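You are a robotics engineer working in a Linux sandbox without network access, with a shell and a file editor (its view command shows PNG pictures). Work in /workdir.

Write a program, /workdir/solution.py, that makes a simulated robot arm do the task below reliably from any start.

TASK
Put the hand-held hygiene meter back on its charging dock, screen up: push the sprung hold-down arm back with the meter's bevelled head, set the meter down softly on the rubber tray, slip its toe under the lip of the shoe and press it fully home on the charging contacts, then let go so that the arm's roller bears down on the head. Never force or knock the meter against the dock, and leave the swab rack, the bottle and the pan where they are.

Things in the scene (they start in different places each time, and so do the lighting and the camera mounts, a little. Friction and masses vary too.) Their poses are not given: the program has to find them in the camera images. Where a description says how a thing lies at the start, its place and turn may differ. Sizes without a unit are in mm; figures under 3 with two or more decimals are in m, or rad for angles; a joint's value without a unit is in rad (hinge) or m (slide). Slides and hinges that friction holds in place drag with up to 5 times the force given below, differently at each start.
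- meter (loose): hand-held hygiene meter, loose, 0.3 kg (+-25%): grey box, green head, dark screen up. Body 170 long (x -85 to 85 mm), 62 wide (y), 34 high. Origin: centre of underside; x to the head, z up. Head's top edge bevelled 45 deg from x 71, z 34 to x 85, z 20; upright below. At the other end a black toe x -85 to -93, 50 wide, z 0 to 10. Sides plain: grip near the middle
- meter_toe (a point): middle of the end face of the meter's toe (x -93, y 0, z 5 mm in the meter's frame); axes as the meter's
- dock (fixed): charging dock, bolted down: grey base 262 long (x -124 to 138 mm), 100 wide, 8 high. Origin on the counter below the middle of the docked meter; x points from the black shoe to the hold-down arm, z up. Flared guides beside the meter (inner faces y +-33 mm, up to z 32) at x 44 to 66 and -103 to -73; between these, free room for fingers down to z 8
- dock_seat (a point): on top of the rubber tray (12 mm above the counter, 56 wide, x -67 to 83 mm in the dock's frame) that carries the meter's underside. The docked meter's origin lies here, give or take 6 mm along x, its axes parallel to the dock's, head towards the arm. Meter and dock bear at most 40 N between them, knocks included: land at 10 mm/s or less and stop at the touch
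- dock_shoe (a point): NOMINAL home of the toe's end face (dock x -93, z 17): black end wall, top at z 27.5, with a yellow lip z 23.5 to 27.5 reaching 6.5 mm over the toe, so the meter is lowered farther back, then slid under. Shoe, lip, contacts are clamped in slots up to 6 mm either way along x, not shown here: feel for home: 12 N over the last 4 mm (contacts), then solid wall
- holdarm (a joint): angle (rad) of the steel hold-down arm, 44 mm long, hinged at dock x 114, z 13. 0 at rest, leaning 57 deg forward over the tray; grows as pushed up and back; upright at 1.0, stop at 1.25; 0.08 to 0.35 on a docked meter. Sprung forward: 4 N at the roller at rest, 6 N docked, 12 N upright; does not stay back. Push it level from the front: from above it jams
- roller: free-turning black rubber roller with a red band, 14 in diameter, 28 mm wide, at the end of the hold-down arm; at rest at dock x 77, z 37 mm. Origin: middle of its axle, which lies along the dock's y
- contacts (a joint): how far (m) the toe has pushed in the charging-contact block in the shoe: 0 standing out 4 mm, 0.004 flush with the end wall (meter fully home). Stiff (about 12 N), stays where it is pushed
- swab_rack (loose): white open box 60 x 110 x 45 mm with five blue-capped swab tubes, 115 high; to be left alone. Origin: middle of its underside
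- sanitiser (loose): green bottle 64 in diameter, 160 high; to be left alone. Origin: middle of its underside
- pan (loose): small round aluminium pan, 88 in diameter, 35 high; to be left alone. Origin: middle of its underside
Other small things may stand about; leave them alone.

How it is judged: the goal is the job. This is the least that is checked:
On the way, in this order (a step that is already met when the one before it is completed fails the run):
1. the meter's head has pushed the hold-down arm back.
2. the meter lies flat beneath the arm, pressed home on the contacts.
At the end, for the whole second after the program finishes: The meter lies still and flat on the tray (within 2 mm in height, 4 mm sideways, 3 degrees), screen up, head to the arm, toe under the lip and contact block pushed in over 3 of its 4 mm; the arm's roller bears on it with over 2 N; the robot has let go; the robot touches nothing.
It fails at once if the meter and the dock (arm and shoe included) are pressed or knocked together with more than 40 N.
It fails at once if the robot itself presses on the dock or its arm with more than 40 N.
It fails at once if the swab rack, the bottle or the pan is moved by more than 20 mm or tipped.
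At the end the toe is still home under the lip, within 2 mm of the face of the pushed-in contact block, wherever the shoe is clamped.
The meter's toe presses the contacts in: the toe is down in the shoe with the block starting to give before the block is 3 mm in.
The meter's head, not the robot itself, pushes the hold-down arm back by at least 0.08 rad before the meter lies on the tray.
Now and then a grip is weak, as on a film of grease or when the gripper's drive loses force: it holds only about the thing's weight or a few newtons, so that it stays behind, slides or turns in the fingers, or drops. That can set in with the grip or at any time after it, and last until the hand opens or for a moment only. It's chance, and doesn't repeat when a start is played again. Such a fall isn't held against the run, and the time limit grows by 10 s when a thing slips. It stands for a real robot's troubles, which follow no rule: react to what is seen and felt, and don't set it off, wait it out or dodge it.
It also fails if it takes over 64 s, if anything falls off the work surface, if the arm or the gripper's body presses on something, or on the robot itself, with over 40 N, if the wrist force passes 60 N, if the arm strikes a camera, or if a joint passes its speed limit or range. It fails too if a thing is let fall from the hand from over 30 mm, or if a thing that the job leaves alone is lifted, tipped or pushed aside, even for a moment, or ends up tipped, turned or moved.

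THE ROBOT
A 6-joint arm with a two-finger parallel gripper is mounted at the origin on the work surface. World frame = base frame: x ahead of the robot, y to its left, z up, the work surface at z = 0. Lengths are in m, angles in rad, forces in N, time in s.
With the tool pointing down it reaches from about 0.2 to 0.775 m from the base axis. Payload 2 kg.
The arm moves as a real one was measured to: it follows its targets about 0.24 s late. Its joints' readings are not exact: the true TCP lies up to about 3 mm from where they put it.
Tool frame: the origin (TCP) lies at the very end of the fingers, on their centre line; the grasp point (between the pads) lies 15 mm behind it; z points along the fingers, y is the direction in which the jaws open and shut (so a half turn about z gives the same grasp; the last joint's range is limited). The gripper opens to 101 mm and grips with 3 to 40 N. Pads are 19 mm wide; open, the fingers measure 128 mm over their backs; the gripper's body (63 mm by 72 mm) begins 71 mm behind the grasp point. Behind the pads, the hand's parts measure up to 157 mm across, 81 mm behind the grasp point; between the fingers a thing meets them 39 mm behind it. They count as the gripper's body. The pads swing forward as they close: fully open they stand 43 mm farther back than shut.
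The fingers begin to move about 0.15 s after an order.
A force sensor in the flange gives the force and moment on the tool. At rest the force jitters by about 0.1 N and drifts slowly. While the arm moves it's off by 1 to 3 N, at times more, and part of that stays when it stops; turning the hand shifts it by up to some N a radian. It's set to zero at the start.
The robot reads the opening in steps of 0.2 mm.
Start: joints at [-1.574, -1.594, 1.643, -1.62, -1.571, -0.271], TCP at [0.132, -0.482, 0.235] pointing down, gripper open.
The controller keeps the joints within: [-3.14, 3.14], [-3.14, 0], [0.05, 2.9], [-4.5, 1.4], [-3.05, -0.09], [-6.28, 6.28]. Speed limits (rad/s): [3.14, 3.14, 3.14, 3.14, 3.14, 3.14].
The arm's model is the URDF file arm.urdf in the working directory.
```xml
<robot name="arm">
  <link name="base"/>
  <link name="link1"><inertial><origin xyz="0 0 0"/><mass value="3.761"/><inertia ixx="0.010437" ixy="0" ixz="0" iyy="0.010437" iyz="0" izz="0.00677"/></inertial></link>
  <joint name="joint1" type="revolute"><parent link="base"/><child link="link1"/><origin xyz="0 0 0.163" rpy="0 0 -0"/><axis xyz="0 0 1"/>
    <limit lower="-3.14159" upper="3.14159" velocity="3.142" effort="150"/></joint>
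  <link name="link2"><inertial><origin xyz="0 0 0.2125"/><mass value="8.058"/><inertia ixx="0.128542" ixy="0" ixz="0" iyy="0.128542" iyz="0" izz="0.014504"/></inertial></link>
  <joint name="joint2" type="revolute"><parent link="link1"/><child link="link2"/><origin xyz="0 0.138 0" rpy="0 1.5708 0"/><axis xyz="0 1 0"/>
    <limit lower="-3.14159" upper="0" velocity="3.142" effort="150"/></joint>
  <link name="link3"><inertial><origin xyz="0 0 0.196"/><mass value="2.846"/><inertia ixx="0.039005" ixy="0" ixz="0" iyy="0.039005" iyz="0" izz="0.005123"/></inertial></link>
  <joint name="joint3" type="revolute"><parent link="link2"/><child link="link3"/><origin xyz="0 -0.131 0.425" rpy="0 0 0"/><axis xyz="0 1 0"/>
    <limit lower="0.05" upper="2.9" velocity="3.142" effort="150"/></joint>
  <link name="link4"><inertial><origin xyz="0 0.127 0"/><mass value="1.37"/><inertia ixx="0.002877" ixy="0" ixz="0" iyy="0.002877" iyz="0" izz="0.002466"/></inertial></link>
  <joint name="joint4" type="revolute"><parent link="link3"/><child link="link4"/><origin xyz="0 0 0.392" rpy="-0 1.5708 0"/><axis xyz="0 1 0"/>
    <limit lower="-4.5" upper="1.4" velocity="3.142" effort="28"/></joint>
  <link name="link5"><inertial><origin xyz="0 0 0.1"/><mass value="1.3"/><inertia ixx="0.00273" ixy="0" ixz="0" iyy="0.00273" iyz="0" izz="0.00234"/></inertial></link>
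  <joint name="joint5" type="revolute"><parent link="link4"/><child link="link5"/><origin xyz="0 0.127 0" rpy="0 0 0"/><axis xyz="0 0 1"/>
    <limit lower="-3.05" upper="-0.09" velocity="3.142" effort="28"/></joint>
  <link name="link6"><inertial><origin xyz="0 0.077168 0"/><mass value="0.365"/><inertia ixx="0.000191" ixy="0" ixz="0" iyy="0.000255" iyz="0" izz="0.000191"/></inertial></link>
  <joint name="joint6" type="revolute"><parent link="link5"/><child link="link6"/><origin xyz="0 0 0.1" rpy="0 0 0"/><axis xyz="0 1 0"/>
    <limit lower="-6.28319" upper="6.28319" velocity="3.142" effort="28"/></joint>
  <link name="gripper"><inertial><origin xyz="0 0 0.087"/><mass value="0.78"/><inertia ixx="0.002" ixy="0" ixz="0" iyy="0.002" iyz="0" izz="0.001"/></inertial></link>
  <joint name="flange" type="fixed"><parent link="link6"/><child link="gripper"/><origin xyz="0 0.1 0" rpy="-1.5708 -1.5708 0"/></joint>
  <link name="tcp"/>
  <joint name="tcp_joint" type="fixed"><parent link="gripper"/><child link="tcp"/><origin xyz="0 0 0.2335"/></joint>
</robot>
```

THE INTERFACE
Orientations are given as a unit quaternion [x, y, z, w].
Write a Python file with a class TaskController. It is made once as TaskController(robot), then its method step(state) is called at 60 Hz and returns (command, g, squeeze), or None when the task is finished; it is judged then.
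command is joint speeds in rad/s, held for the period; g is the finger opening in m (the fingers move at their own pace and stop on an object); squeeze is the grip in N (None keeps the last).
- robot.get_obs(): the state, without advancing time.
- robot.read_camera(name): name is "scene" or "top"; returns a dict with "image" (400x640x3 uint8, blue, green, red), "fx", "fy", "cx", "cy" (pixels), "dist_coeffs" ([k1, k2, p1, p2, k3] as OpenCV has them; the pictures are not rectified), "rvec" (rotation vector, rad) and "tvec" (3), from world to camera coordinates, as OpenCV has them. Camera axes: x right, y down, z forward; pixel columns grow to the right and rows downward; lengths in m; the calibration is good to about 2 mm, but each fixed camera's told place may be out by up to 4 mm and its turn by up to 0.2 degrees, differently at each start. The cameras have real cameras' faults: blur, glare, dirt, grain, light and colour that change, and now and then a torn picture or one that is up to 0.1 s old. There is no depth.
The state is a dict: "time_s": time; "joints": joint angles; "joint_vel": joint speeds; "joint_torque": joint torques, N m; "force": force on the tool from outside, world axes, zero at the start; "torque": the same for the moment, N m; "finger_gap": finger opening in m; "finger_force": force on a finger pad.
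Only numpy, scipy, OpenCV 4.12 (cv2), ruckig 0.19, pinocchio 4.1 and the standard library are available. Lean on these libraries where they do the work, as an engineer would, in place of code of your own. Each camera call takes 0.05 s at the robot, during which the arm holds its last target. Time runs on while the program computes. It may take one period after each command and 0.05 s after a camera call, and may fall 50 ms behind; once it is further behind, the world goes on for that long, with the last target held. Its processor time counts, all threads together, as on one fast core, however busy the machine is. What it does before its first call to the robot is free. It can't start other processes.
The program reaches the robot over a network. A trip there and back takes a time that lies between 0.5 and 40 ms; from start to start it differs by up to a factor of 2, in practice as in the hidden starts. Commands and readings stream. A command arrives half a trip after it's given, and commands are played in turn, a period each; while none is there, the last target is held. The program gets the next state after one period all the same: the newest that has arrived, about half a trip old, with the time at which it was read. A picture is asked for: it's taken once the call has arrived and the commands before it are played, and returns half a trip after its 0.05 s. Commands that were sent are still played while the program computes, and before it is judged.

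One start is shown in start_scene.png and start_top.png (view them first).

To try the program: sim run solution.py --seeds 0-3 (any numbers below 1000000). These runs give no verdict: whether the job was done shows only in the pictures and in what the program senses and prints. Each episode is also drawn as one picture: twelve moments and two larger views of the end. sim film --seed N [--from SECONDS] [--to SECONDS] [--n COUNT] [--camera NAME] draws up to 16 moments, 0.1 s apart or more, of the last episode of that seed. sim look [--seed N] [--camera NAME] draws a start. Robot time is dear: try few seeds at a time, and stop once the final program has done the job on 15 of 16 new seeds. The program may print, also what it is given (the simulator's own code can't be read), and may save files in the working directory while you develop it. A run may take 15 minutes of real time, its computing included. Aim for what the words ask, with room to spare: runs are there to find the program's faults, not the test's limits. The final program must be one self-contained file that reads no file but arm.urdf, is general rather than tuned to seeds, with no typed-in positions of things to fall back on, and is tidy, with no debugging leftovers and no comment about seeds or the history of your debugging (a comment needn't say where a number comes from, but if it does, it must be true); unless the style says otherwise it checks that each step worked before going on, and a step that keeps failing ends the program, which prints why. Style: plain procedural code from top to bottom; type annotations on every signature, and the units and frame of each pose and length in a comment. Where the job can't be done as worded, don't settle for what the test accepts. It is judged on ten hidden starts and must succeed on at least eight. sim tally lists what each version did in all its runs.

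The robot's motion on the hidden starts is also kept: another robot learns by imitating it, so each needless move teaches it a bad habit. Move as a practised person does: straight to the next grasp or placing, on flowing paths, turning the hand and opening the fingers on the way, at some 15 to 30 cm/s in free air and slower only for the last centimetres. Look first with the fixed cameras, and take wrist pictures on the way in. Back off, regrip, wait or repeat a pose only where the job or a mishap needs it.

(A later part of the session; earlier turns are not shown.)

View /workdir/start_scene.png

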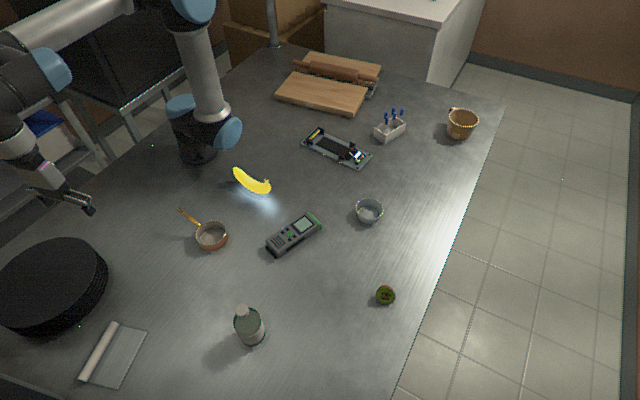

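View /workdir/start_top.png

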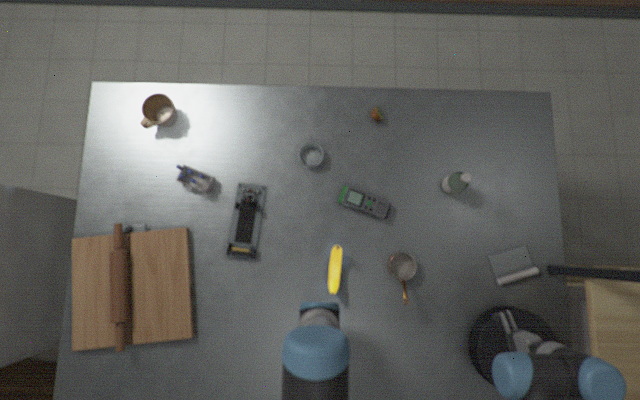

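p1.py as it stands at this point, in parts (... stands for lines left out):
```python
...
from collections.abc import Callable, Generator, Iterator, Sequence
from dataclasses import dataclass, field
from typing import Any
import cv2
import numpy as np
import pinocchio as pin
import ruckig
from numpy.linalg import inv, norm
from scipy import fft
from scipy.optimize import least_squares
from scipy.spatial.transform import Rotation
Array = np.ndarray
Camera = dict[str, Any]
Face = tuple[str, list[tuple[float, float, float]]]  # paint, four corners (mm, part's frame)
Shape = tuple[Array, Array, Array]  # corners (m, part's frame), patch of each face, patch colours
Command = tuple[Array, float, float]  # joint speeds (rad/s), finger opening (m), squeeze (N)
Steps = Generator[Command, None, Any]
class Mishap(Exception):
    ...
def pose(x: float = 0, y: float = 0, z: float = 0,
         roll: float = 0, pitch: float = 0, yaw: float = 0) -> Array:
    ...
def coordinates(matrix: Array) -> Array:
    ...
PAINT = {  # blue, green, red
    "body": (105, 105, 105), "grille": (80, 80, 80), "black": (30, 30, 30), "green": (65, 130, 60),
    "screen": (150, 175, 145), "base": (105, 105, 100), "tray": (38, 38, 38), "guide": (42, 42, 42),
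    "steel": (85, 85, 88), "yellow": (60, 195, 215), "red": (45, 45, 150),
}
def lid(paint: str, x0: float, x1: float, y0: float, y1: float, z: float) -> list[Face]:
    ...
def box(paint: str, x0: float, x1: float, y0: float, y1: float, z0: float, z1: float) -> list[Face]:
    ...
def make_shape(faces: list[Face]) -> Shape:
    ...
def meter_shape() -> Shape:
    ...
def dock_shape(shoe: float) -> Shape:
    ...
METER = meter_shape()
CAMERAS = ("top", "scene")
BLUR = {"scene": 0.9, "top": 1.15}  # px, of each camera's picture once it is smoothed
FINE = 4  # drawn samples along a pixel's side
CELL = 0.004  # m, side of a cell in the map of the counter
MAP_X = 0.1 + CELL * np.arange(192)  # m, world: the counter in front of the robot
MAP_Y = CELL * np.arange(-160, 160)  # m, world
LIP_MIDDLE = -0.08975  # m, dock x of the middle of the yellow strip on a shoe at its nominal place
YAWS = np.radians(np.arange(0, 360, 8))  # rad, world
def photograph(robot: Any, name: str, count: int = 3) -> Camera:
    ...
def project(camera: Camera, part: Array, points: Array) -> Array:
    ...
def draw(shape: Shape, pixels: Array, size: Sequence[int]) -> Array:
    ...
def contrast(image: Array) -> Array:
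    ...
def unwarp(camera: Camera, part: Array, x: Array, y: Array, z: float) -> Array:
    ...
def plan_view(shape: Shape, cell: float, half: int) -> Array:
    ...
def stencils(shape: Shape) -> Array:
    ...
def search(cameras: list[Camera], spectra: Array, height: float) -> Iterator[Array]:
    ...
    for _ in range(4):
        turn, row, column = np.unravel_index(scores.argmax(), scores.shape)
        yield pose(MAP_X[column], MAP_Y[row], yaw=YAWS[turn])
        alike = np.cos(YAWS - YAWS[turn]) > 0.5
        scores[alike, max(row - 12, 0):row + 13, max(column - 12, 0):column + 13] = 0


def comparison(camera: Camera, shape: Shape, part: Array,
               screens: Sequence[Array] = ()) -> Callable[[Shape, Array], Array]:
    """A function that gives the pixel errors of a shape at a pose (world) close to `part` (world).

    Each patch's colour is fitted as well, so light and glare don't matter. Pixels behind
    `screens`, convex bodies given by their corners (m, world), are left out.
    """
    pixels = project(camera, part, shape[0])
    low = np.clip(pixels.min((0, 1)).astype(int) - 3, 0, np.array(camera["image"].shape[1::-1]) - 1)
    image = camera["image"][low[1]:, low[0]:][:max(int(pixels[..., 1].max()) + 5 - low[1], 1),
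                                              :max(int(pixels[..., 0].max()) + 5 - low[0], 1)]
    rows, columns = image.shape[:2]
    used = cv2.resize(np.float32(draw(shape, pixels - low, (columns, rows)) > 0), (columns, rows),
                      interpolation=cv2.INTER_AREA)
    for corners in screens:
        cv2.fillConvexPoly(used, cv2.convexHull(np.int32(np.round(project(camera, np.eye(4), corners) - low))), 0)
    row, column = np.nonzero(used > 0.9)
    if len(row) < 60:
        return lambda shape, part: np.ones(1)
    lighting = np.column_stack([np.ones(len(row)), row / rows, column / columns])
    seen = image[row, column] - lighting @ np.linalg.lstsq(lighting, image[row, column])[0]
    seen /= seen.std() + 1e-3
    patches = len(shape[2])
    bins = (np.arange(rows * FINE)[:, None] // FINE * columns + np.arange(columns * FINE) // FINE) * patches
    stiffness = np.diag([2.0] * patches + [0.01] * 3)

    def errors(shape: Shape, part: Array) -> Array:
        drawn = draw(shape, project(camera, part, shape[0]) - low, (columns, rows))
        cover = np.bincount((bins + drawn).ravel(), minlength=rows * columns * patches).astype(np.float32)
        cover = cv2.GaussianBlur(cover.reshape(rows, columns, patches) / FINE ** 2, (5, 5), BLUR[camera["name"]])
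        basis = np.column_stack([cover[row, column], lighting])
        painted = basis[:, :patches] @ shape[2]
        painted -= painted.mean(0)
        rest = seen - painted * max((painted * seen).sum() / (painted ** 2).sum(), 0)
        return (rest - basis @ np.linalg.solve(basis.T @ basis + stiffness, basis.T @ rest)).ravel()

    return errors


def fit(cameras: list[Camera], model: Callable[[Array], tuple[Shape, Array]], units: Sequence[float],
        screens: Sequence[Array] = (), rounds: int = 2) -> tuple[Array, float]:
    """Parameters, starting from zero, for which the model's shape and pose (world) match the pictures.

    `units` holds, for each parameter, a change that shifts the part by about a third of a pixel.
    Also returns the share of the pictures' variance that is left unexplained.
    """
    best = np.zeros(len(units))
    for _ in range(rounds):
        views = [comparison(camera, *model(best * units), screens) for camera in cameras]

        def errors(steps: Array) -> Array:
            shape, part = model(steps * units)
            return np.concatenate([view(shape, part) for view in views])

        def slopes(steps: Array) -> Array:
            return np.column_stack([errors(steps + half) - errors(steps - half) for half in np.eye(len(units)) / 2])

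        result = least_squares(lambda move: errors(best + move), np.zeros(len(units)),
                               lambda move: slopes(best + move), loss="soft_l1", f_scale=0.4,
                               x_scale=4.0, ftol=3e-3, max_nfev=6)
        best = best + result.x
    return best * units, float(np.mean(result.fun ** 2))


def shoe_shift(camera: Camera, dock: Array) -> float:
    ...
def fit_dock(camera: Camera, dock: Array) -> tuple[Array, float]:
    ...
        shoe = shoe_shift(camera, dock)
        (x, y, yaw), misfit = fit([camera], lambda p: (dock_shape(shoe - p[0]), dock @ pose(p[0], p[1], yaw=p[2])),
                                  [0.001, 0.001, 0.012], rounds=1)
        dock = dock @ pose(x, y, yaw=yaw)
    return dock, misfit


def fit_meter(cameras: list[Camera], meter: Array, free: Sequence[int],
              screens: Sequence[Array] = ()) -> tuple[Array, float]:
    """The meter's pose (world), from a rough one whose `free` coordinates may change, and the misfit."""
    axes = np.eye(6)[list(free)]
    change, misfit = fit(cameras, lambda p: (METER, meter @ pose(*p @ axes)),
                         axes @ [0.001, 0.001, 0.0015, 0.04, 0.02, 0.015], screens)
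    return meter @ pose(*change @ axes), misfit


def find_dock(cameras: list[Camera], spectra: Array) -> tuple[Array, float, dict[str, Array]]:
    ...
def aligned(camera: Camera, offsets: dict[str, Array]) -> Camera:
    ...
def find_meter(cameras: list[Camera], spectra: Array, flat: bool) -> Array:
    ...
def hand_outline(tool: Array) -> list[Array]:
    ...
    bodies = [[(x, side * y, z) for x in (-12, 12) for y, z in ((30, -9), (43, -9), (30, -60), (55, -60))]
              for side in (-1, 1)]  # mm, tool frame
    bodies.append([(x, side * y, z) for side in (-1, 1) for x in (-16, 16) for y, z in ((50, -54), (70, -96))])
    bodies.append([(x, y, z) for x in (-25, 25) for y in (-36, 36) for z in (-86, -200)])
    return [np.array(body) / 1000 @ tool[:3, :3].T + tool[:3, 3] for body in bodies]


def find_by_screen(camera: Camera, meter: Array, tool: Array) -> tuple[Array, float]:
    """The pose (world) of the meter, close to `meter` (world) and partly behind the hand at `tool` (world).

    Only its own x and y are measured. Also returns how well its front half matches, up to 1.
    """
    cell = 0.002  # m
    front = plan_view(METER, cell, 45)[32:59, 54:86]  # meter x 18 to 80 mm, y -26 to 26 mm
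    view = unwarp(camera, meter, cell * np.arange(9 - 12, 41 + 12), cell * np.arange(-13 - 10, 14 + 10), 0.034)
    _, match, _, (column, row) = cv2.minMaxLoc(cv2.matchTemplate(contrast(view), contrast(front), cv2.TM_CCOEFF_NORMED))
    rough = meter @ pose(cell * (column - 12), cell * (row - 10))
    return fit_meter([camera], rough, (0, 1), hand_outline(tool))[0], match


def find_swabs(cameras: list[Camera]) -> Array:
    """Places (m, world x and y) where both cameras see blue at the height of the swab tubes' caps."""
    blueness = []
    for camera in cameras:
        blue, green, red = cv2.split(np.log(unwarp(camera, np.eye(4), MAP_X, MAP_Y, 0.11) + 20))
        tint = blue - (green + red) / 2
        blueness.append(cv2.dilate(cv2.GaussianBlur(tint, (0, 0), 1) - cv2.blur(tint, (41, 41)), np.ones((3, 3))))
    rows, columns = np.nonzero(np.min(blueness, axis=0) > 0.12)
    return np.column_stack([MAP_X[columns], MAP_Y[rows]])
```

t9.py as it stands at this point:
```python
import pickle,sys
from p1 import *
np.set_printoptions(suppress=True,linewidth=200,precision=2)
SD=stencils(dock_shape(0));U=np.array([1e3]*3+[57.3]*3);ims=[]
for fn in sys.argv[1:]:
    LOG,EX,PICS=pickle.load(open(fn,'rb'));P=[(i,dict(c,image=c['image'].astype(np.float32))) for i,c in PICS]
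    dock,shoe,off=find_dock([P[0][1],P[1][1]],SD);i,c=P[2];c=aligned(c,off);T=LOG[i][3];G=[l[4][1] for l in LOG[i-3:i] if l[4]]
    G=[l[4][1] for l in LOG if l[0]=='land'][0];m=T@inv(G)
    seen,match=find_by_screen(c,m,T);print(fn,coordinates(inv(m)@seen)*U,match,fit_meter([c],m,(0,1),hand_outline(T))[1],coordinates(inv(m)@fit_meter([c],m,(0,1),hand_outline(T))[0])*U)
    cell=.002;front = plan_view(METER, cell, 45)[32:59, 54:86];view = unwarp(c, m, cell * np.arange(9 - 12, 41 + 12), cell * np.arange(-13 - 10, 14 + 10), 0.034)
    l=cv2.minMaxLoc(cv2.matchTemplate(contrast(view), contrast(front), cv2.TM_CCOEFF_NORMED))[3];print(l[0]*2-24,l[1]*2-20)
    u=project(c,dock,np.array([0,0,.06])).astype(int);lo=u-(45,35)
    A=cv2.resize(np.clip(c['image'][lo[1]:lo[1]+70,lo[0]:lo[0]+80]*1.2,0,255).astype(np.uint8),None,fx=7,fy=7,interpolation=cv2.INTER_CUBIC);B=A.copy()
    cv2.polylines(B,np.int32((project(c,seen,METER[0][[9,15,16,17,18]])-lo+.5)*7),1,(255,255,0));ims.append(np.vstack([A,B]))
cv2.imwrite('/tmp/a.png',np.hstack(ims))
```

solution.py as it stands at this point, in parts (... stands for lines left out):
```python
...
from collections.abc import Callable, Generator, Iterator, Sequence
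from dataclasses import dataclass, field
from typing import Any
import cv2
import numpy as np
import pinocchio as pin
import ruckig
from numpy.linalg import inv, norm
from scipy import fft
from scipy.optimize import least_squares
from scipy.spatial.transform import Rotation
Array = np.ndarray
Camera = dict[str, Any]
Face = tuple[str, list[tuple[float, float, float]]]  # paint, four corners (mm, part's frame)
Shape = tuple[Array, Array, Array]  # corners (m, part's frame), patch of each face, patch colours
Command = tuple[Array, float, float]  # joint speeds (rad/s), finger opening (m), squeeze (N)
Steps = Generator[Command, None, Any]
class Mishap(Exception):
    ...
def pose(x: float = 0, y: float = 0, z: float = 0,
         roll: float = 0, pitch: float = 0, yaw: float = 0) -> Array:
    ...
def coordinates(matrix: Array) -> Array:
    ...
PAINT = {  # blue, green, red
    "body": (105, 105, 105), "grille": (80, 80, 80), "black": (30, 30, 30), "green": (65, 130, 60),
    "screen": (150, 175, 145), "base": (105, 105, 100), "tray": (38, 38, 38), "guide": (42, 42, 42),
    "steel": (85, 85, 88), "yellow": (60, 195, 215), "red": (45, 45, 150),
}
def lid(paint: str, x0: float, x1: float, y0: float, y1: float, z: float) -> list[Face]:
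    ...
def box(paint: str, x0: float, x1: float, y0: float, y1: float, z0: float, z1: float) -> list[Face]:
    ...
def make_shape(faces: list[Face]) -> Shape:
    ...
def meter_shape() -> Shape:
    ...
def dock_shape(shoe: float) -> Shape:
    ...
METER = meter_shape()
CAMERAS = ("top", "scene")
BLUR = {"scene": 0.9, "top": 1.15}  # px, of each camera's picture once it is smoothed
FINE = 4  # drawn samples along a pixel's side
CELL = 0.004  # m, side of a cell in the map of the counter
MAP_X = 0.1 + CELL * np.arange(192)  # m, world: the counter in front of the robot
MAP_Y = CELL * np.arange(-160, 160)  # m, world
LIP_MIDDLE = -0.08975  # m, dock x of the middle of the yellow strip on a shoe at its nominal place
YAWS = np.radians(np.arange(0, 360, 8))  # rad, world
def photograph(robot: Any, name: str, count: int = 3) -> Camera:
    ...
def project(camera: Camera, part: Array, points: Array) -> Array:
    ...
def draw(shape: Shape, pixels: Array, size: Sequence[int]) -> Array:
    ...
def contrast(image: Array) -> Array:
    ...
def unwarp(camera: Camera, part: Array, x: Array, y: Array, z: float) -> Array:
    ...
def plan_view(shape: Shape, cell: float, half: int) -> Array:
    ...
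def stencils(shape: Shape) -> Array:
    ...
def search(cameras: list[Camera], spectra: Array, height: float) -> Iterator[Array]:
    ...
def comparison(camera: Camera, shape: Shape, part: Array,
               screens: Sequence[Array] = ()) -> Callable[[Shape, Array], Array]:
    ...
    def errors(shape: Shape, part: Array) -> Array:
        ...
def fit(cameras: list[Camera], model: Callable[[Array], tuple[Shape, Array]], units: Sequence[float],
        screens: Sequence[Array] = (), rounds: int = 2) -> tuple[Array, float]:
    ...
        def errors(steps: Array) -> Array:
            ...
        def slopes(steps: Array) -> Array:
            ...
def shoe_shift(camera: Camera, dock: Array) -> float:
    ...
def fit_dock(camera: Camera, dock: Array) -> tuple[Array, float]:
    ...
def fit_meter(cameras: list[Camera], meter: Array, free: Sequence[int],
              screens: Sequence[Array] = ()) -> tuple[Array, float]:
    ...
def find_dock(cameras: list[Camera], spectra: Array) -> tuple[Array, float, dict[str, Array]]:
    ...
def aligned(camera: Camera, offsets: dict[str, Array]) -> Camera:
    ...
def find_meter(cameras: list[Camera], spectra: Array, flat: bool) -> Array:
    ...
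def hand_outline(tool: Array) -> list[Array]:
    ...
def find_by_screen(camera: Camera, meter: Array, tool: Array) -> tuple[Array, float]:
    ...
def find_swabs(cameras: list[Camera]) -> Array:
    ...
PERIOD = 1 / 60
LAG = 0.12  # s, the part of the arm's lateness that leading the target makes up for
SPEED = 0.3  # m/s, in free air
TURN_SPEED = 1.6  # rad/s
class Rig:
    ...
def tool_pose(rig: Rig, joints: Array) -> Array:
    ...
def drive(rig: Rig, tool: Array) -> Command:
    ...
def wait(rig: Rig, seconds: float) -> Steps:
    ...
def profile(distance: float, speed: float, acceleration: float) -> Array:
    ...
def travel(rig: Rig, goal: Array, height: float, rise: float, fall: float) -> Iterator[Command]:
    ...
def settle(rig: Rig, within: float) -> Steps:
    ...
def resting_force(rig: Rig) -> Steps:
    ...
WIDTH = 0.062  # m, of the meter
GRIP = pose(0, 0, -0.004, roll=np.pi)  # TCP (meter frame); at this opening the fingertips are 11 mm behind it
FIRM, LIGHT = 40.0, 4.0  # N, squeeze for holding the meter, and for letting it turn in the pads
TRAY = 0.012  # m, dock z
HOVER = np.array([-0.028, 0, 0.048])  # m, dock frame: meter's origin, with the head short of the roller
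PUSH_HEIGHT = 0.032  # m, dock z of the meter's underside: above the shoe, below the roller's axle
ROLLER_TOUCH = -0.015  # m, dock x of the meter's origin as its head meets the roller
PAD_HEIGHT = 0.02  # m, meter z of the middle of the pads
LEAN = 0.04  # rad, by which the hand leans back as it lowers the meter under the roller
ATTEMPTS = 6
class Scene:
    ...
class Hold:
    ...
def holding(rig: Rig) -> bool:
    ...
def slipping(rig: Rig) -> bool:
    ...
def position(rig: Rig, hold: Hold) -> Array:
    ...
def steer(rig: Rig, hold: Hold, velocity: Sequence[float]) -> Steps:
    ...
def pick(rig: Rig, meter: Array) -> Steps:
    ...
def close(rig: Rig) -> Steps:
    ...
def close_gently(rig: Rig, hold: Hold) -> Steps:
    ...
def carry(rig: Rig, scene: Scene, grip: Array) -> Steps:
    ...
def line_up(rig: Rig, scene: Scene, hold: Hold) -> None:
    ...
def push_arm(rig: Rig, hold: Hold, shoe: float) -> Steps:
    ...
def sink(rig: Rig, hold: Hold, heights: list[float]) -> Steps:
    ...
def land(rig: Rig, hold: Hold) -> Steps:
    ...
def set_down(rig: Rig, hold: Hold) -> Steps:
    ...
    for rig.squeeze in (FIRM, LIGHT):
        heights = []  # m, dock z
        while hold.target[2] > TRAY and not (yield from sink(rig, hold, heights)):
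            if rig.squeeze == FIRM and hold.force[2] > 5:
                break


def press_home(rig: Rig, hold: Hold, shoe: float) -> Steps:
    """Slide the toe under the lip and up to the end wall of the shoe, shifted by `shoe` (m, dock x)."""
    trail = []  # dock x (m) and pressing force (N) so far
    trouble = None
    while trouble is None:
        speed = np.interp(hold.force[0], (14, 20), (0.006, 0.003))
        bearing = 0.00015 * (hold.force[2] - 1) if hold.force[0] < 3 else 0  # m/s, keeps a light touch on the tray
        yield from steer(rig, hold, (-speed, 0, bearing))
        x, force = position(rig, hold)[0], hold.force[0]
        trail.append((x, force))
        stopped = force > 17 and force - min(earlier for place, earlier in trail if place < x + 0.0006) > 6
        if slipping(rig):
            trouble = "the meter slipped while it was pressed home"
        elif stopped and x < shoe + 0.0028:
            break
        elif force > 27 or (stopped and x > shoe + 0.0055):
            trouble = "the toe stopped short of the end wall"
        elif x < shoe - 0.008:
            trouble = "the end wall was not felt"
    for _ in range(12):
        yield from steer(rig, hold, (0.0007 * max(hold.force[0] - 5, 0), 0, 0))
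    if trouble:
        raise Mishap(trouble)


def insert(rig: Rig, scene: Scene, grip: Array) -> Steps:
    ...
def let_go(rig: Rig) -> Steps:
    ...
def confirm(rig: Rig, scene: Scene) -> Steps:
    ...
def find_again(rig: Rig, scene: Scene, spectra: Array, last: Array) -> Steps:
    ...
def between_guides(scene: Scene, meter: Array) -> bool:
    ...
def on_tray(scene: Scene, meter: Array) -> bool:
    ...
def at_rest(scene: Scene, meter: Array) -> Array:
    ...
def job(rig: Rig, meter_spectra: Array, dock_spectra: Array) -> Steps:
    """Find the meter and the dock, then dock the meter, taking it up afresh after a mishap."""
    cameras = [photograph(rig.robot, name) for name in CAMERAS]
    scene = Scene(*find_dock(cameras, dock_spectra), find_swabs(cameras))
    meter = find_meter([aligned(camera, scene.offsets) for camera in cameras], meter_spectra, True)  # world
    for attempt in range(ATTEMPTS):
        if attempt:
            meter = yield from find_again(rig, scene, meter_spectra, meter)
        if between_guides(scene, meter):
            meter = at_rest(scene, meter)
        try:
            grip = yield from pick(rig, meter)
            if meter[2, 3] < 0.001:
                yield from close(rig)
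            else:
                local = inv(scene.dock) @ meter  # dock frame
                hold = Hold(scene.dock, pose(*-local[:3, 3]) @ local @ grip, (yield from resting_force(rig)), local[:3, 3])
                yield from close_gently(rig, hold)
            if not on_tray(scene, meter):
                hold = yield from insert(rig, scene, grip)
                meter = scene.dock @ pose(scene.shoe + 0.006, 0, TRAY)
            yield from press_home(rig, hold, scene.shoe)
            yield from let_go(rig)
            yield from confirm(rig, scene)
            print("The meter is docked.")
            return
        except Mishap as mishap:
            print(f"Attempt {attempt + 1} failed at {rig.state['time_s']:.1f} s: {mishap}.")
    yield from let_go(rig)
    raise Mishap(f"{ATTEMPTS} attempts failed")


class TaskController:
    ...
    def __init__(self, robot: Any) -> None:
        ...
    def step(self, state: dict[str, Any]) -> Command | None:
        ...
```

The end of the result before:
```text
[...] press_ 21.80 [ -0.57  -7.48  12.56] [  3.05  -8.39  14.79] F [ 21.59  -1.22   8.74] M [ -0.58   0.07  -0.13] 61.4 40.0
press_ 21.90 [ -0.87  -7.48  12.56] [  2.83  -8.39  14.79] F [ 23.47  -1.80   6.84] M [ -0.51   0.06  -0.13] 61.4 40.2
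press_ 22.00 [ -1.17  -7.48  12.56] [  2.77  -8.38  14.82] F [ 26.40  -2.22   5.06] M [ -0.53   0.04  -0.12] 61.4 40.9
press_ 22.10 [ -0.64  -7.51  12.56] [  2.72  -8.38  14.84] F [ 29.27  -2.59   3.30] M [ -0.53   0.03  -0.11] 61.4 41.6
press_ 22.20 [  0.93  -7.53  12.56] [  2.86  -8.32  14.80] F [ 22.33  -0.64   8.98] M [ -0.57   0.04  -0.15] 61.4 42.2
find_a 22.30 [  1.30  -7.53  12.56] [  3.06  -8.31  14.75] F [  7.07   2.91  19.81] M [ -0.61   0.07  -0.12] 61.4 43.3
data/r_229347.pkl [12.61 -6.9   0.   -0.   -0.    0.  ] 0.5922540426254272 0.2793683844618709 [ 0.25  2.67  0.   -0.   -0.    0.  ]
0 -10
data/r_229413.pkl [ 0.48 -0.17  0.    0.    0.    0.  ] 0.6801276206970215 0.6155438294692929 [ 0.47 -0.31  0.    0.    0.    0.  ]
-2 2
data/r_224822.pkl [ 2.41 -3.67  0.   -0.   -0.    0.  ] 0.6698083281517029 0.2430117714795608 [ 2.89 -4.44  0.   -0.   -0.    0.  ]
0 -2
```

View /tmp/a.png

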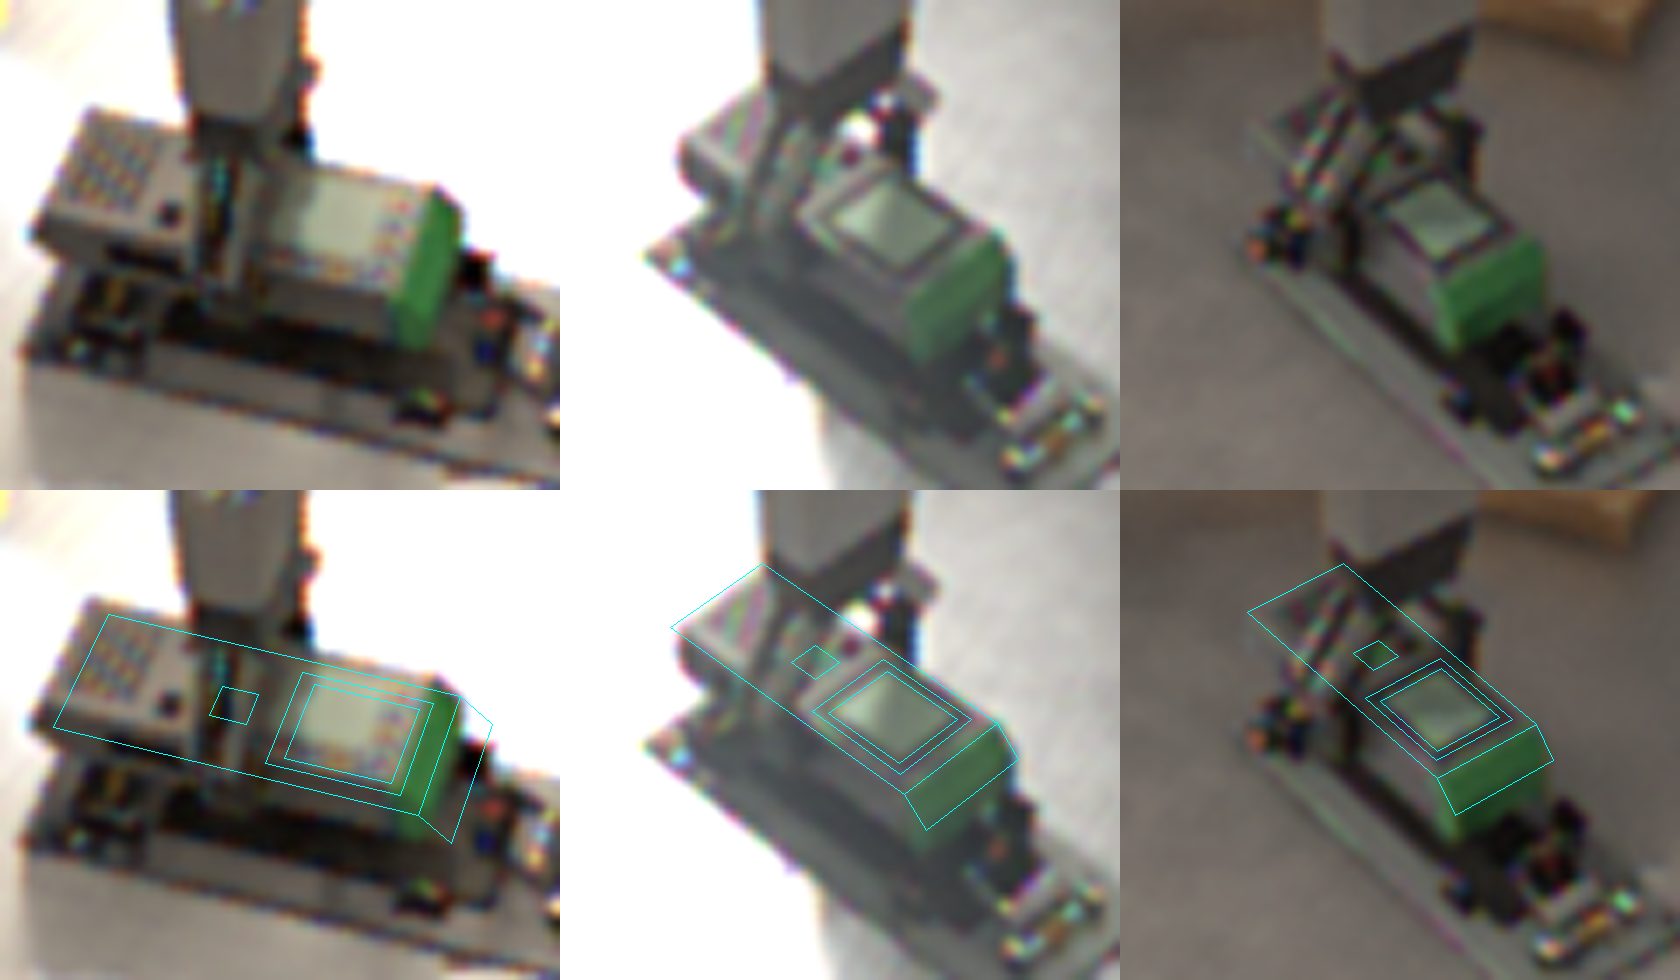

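```bash
cd /workdir; cp p1.py p1_old.py; python - <<'E'
s=open('p1.py').read()
a=s.index('def comparison(');b=s.index('def fit(')
s=s[:a]+'''def window(camera: Camera, shape: Shape, part: Array) -> Array:
    """Least and greatest pixel (column, row) of a box around a shape at pose `part` (world)."""
    pixels = project(camera, part, shape[0])
    size = np.array(camera["image"].shape[1::-1])
    low = np.clip(pixels.min((0, 1)).astype(int) - 3, 0, size - 8)
    return np.array([low, np.clip(pixels.max((0, 1)).astype(int) + 5, low + 8, size)])


def coverage(camera: Camera, shape: Shape, part: Array, bounds: Array) -> Array:
    """Share of each pixel within `bounds` that the background and each patch cover; `part` is a pose (world)."""
    columns, rows = bounds[1] - bounds[0]
    patches = len(shape[2])
    drawn = draw(shape, project(camera, part, shape[0]) - bounds[0], (columns, rows))
    pixel = np.arange(rows * FINE)[:, None] // FINE * columns + np.arange(columns * FINE) // FINE
    counts = np.bincount((pixel * patches + drawn).ravel(), minlength=rows * columns * patches)
    shares = counts.astype(np.float32).reshape(rows, columns, patches) / FINE ** 2
    return cv2.GaussianBlur(shares, (5, 5), BLUR[camera["name"]])


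def unexplained(seen: Array, cover: Array, places: Array, colours: Array) -> Array:
    """What is left of pixels `seen` (..., pixel, colour) at `places` (pixel, 2) once patches are painted over them.

    The patches' colours are fitted, starting from `colours`, so that light and glare matter little.
    """
    basis = np.column_stack([cover, np.ones(len(places)), (places - places.mean(0)) / 50]).astype(np.float32)
    painted = cover @ colours
    painted = (painted - painted.mean(0)).astype(np.float32)
    gain = np.maximum((seen * painted).sum((-2, -1), keepdims=True) / (painted ** 2).sum(), 0)
    stiffness = np.diag([2.0] * len(colours) + [0.001] * 3)
    rest = seen - gain * painted
    return rest - basis @ (np.linalg.solve(basis.T @ basis + stiffness, basis.T).astype(np.float32) @ rest)


def comparison(camera: Camera, shape: Shape, part: Array) -> Callable[[Shape, Array], Array]:
    """A function that gives the scaled pixel errors of a shape at a pose (world) close to `part` (world)."""
    bounds = window(camera, shape, part)
    row, column = np.nonzero(coverage(camera, shape, part, bounds)[..., 0] < 0.25)
    if len(row) < 60:
        return lambda shape, part: np.ones(1)
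    places = np.column_stack([column, row]) + bounds[0]
    lighting = np.column_stack([np.ones(len(row)), places])
    seen = camera["image"][places[:, 1], places[:, 0]]
    seen = seen - lighting @ np.linalg.lstsq(lighting, seen)[0]
    seen /= seen.std() + 1e-3
    return lambda shape, part: unexplained(seen, coverage(camera, shape, part, bounds)[row, column],
                                           places, shape[2]).ravel()


'''+s[b:]
s=s.replace('''units: Sequence[float],
        screens: Sequence[Array] = (), rounds: int = 2)''','''units: Sequence[float],
        rounds: int = 2)''').replace('*model(best * units), screens)','*model(best * units))')
s=s.replace('''free: Sequence[int],
              screens: Sequence[Array] = ())''','free: Sequence[int])').replace('0.02, 0.015], screens)','0.02, 0.015])')
a=s.index('def find_by_screen(');b=s.index('def find_swabs(')
s=s[:a]+'''def find_near(camera: Camera, meter: Array, tool: Array) -> tuple[Array, float]:
    """The pose (world) of the meter, close to `meter` (world) and partly behind the hand at `tool` (world).

    Only shifts along the meter's x and y are tried. Also returns the share of variance left unexplained.
    """
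    bounds = window(camera, METER, meter)
    cover = coverage(camera, METER, meter, bounds)
    hidden = cover[..., 0].copy()
    for body in hand_outline(tool):
        outline = np.round(project(camera, np.eye(4), body) - bounds[0]).astype(np.int32)
        cv2.fillConvexPoly(hidden, cv2.convexHull(outline), 1)
    row, column = np.nonzero(hidden < 0.15)
    if len(row) < 150:
        return meter, 1.0
    places = np.column_stack([column, row]) + bounds[0]
    best = np.zeros(3)  # m, meter frame
    for step, count in ((0.002, 7), (0.0005, 3)):
        shifts = best + step * np.mgrid[-count:count + 1, -count:count + 1, 0:1].reshape(3, -1).T
        moves = project(camera, meter, shifts + (0, 0, 0.034)) - project(camera, meter, np.array([0, 0, 0.034]))
        seen = np.log(20 + cv2.remap(camera["image"], np.float32(places + moves[:, None]), None, cv2.INTER_CUBIC).clip(0))
        rest = unexplained(seen, cover[row, column], places, np.log(20 + METER[2]))
        index = np.abs(rest).sum((1, 2)).argmin()
        best = shifts[index]
    return meter @ pose(*best), float(rest[index].var() / seen[index].var(0).mean())


'''+s[b:]
open('p1.py','w').write(s)
E
cat > t9.py <<'E'
import pickle,sys,time
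from p1 import *
import p1_old
np.set_printoptions(suppress=True,linewidth=200,precision=1)
SD=stencils(dock_shape(0));U=np.array([1e3]*3+[57.3]*3);ims=[]
for fn in sys.argv[1:]:
    LOG,EX,PICS=pickle.load(open(fn,'rb'));P=[(i,dict(c,image=c['image'].astype(np.float32))) for i,c in PICS]
    L=[l for l in LOG if l[0] in('land','set_down')]
    if len(P)<4 or not L: continue
    dock,shoe,off=find_dock([P[0][1],P[1][1]],SD);i,c=P[2];c=aligned(c,off);T=LOG[i][3]
    G=L[0][4][1];m=T@inv(G);t=time.time()
    seen,match=find_near(c,m,T);t=time.time()-t;o=p1_old.find_by_screen(c,m,T)
    # true sideways error: hand's y (robot) when finally seated, in the camera dock frame
    W=[l for l in LOG if l[0]=='press_home'][-1];yt=-(inv(dock)@W[3]@inv(W[4][1]))[1,3]
    i,c2=P[-1];home=dock@pose(shoe,0,.012);e=find_near(aligned(c2,off),home,LOG[min(i,len(LOG)-1)][3])
    print(fn,'new',(coordinates(inv(m)@seen)*U)[:2],'%.2f'%match,'old',(coordinates(inv(m)@o[0])*U)[:2],'seated y %.1f'%(yt*1e3),'%.3f'%t,'end',(inv(home)@e[0])[:2,3]*1e3,'%.2f'%e[1], 'empty %.2f'%find_near(aligned(P[1][1],off),m,T)[1])
    u=project(c,dock,np.array([0,0,.06])).astype(int);lo=u-(45,35)
    A=cv2.resize(np.clip(c['image'][lo[1]:lo[1]+66,lo[0]:lo[0]+76]*1.2,0,255).astype(np.uint8),None,fx=5,fy=5,interpolation=cv2.INTER_CUBIC)
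    cv2.polylines(A,np.int32((project(c,seen,METER[0][[9,15,17]])-lo+.5)*5),1,(255,255,0));ims.append(A)
ims+=[ims[0]*0]*(-len(ims)%5)
cv2.imwrite('/tmp/a.png',np.vstack([np.hstack(ims[k:k+5]) for k in range(0,len(ims),5)]))
E
export OMP_NUM_THREADS=1; python t9.py data/r_*; python t1.py | cut -c1-110
```

View /tmp/a.png

```text
data/r_217051.pkl new [-0. -1.] 0.16 old [-0.4 -0. ] seated y -0.1 0.023 end [-0.5  0. ] 0.07 empty 0.22
data/r_217085.pkl new [1.5 0. ] 0.10 old [ 1.2 -0.5] seated y 0.1 0.010 end [-1.   0.5] 0.09 empty 0.19
data/r_221656.pkl new [2.  2.5] 0.23 old [2.5 2.3] seated y 2.1 0.020 end [-0.5  0.5] 0.15 empty 0.11
data/r_221892.pkl new [ 1.5 -0.5] 0.13 old [ 1.2 -1.2] seated y -0.6 0.011 end [-0.5  0.5] 0.19 empty 0.29
data/r_222264.pkl new [0.5 0. ] 0.12 old [0.8 0.2] seated y -0.0 0.013 end [0.  0.5] 0.13 empty 0.81
data/r_223344.pkl new [0.5 0. ] 0.10 old [ 1.  -0.1] seated y -0.3 0.020 end [-1.  0.] 0.12 empty 0.28
data/r_224822.pkl new [ 3.5 -3.5] 0.15 old [ 2.6 -3.9] seated y -3.7 0.012 end [ 0.5 -0.5] 0.19 empty 0.17
data/r_224839.pkl new [2.5 2.5] 0.23 old [2.8 2.2] seated y 2.0 0.016 end [-0.5  0.5] 0.14 empty 0.11
data/r_225420.pkl new [-0.5  0. ] 0.10 old [ 0.1 -0.2] seated y -0.8 0.017 end [-0.5  0.5] 0.12 empty 0.28
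data/r_226163.pkl new [ 1.  -0.5] 0.12 old [ 1.2 -1. ] seated y -1.3 0.015 end [0. 0.] 0.22 empty 0.29
data/r_228821.pkl new [ 1.  -0.5] 0.12 old [ 1.1 -1.1] seated y -1.0 0.013 end [-0.5  0.5] 0.21 empty 0.29
data/r_228843.pkl new [ 0.5 -2. ] 0.28 old [-0.1 -2.1] seated y -2.6 0.019 end [-0.5  0.5] 0.19 empty 0.50
data/r_228889.pkl new [0.5 1. ] 0.07 old [1.  1.1] seated y 1.0 0.022 end [-0.5 -0. ] 0.14 empty 0.17
data/r_229347.pkl new [-0.5  3.5] 0.12 old [ 8.  -3.2] seated y 5.9 0.025 end [ 0.5 -2.5] 0.07 empty 0.25
data/r_229413.pkl new [0. 0.] 0.19 old [-0.5  0. ] seated y 0.2 0.013 end [0.5 1.5] 0.06 empty 0.17
0 0.11 0.77 [-6.9  1.   0.3] [-9.6  2.1 -1.7] s -5.8 -6.8 0.04 0.19 0.19 0.29 | 2nd 0.29 0.74 0.39 0.35 [0.4 0
1 0.12 1.06 [ 3.6 -7.  -0.1] [ 5.7 -7.4  0.1] s -2.7 -3.9 0.04 0.13 0.06 0.21 | 2nd 0.17 0.45 0.62 0.45 [0.3 0
2 0.10 0.69 [-6.3  2.5 -0.4] [-6.4  2.5  0.8] s -0.7 0.1 0.03 0.10 0.07 0.18 | 2nd 0.45 0.24 0.30 0.40 [0.  0.
3 0.13 0.78 [-0.9  3.  -0. ] [-2.4  4.3  0.3] s 5.6 4.2 0.03 0.05 0.09 0.20 | 2nd 0.39 0.33 0.26 0.34 [0.3 0.2
4 0.12 0.81 [-1.   0.9  0.2] [0.5 1.9 0.9] s 5.5 5.0 0.05 0.10 0.08 0.25 | 2nd 0.07 0.28 0.54 0.56 [0.  0.5 0.
5 0.14 0.73 [-2.  -1.4 -0.4] [ 2.1 -2.8  0.4] s -2.4 -3.4 0.02 0.24 0.06 0.26 | 2nd 0.22 0.58 0.52 0.45 [0.2 0
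6 0.10 0.58 [ 1.   2.8 -0.6] [1.1 1.1 0.6] s -5.1 -4.5 0.06 0.12 0.13 0.23 | 2nd 0.44 0.53 0.44 0.47 [0.1 0.1 
7 0.11 0.96 [ 0.7  3.2 -0.4] [-0.7  2.3  0.6] s -4.7 -3.9 0.05 0.12 0.12 0.30 | 2nd 0.50 0.27 0.32 0.50 [0.2 0
8 0.11 0.59 [ 4.8 -1.  -0.4] [ 6.8 -4.9  0.4] s -4.3 -4.9 0.06 0.07 0.08 0.20 | 2nd 0.47 0.49 0.52 0.50 [0.  0
9 0.11 0.65 [-9.1  3.3 -0.2] [-7.   3.2  0.2] s 2.3 2.2 0.09 0.20 0.06 0.32 | 2nd 0.41 0.26 0.52 0.39 [0.2 0.2
10 0.12 0.63 [2.8 3.  0.3] [1.8 3.9 0.9] s 3.8 3.8 0.03 0.28 0.12 0.28 | 2nd 0.29 0.51 0.45 0.17 [0.1 0.3 0.4]
11 0.11 0.97 [ 2.4 -6.6  0.1] [ 4.1 -5.1 -0.1] s 5.2 5.7 0.07 0.14 0.09 0.14 | 2nd 0.42 0.46 0.26 0.35 [0.1 0.
12 0.11 0.55 [ 0.5 -1.9  0.3] [-0.9 -3.2 -0.1] s -4.2 -2.7 0.07 0.13 0.07 0.18 | 2nd 0.40 0.46 0.26 0.32 [0.3 
13 0.12 0.64 [-3.3 -1.9 -0.3] [-3.1 -1.5  0.1] s 2.5 2.8 0.09 0.16 0.07 0.18 | 2nd 0.65 0.50 0.31 0.39 [0.4 0.
14 0.10 0.44 [ 0.   1.3 -0.7] [ 0.4 -0.4 -0.2] s 3.8 4.4 0.04 0.20 0.09 0.13 | 2nd 0.39 0.47 0.31 0.36 [0.3 0.
15 0.08 0.51 [ 2.  -2.3 -0.7] [ 1.5 -1.9 -0. ] s 5.0 5.9 0.12 0.04 0.08 0.18 | 2nd 0.43 0.34 0.28 0.39 [0.1 0.
16 0.09 0.56 [3.9 5.2 0.3] [4.9 5.3 0.3] s -2.9 -2.2 0.04 0.13 0.07 0.19 | 2nd 0.31 0.30 0.29 0.46 [0.1 0.1 0.
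```

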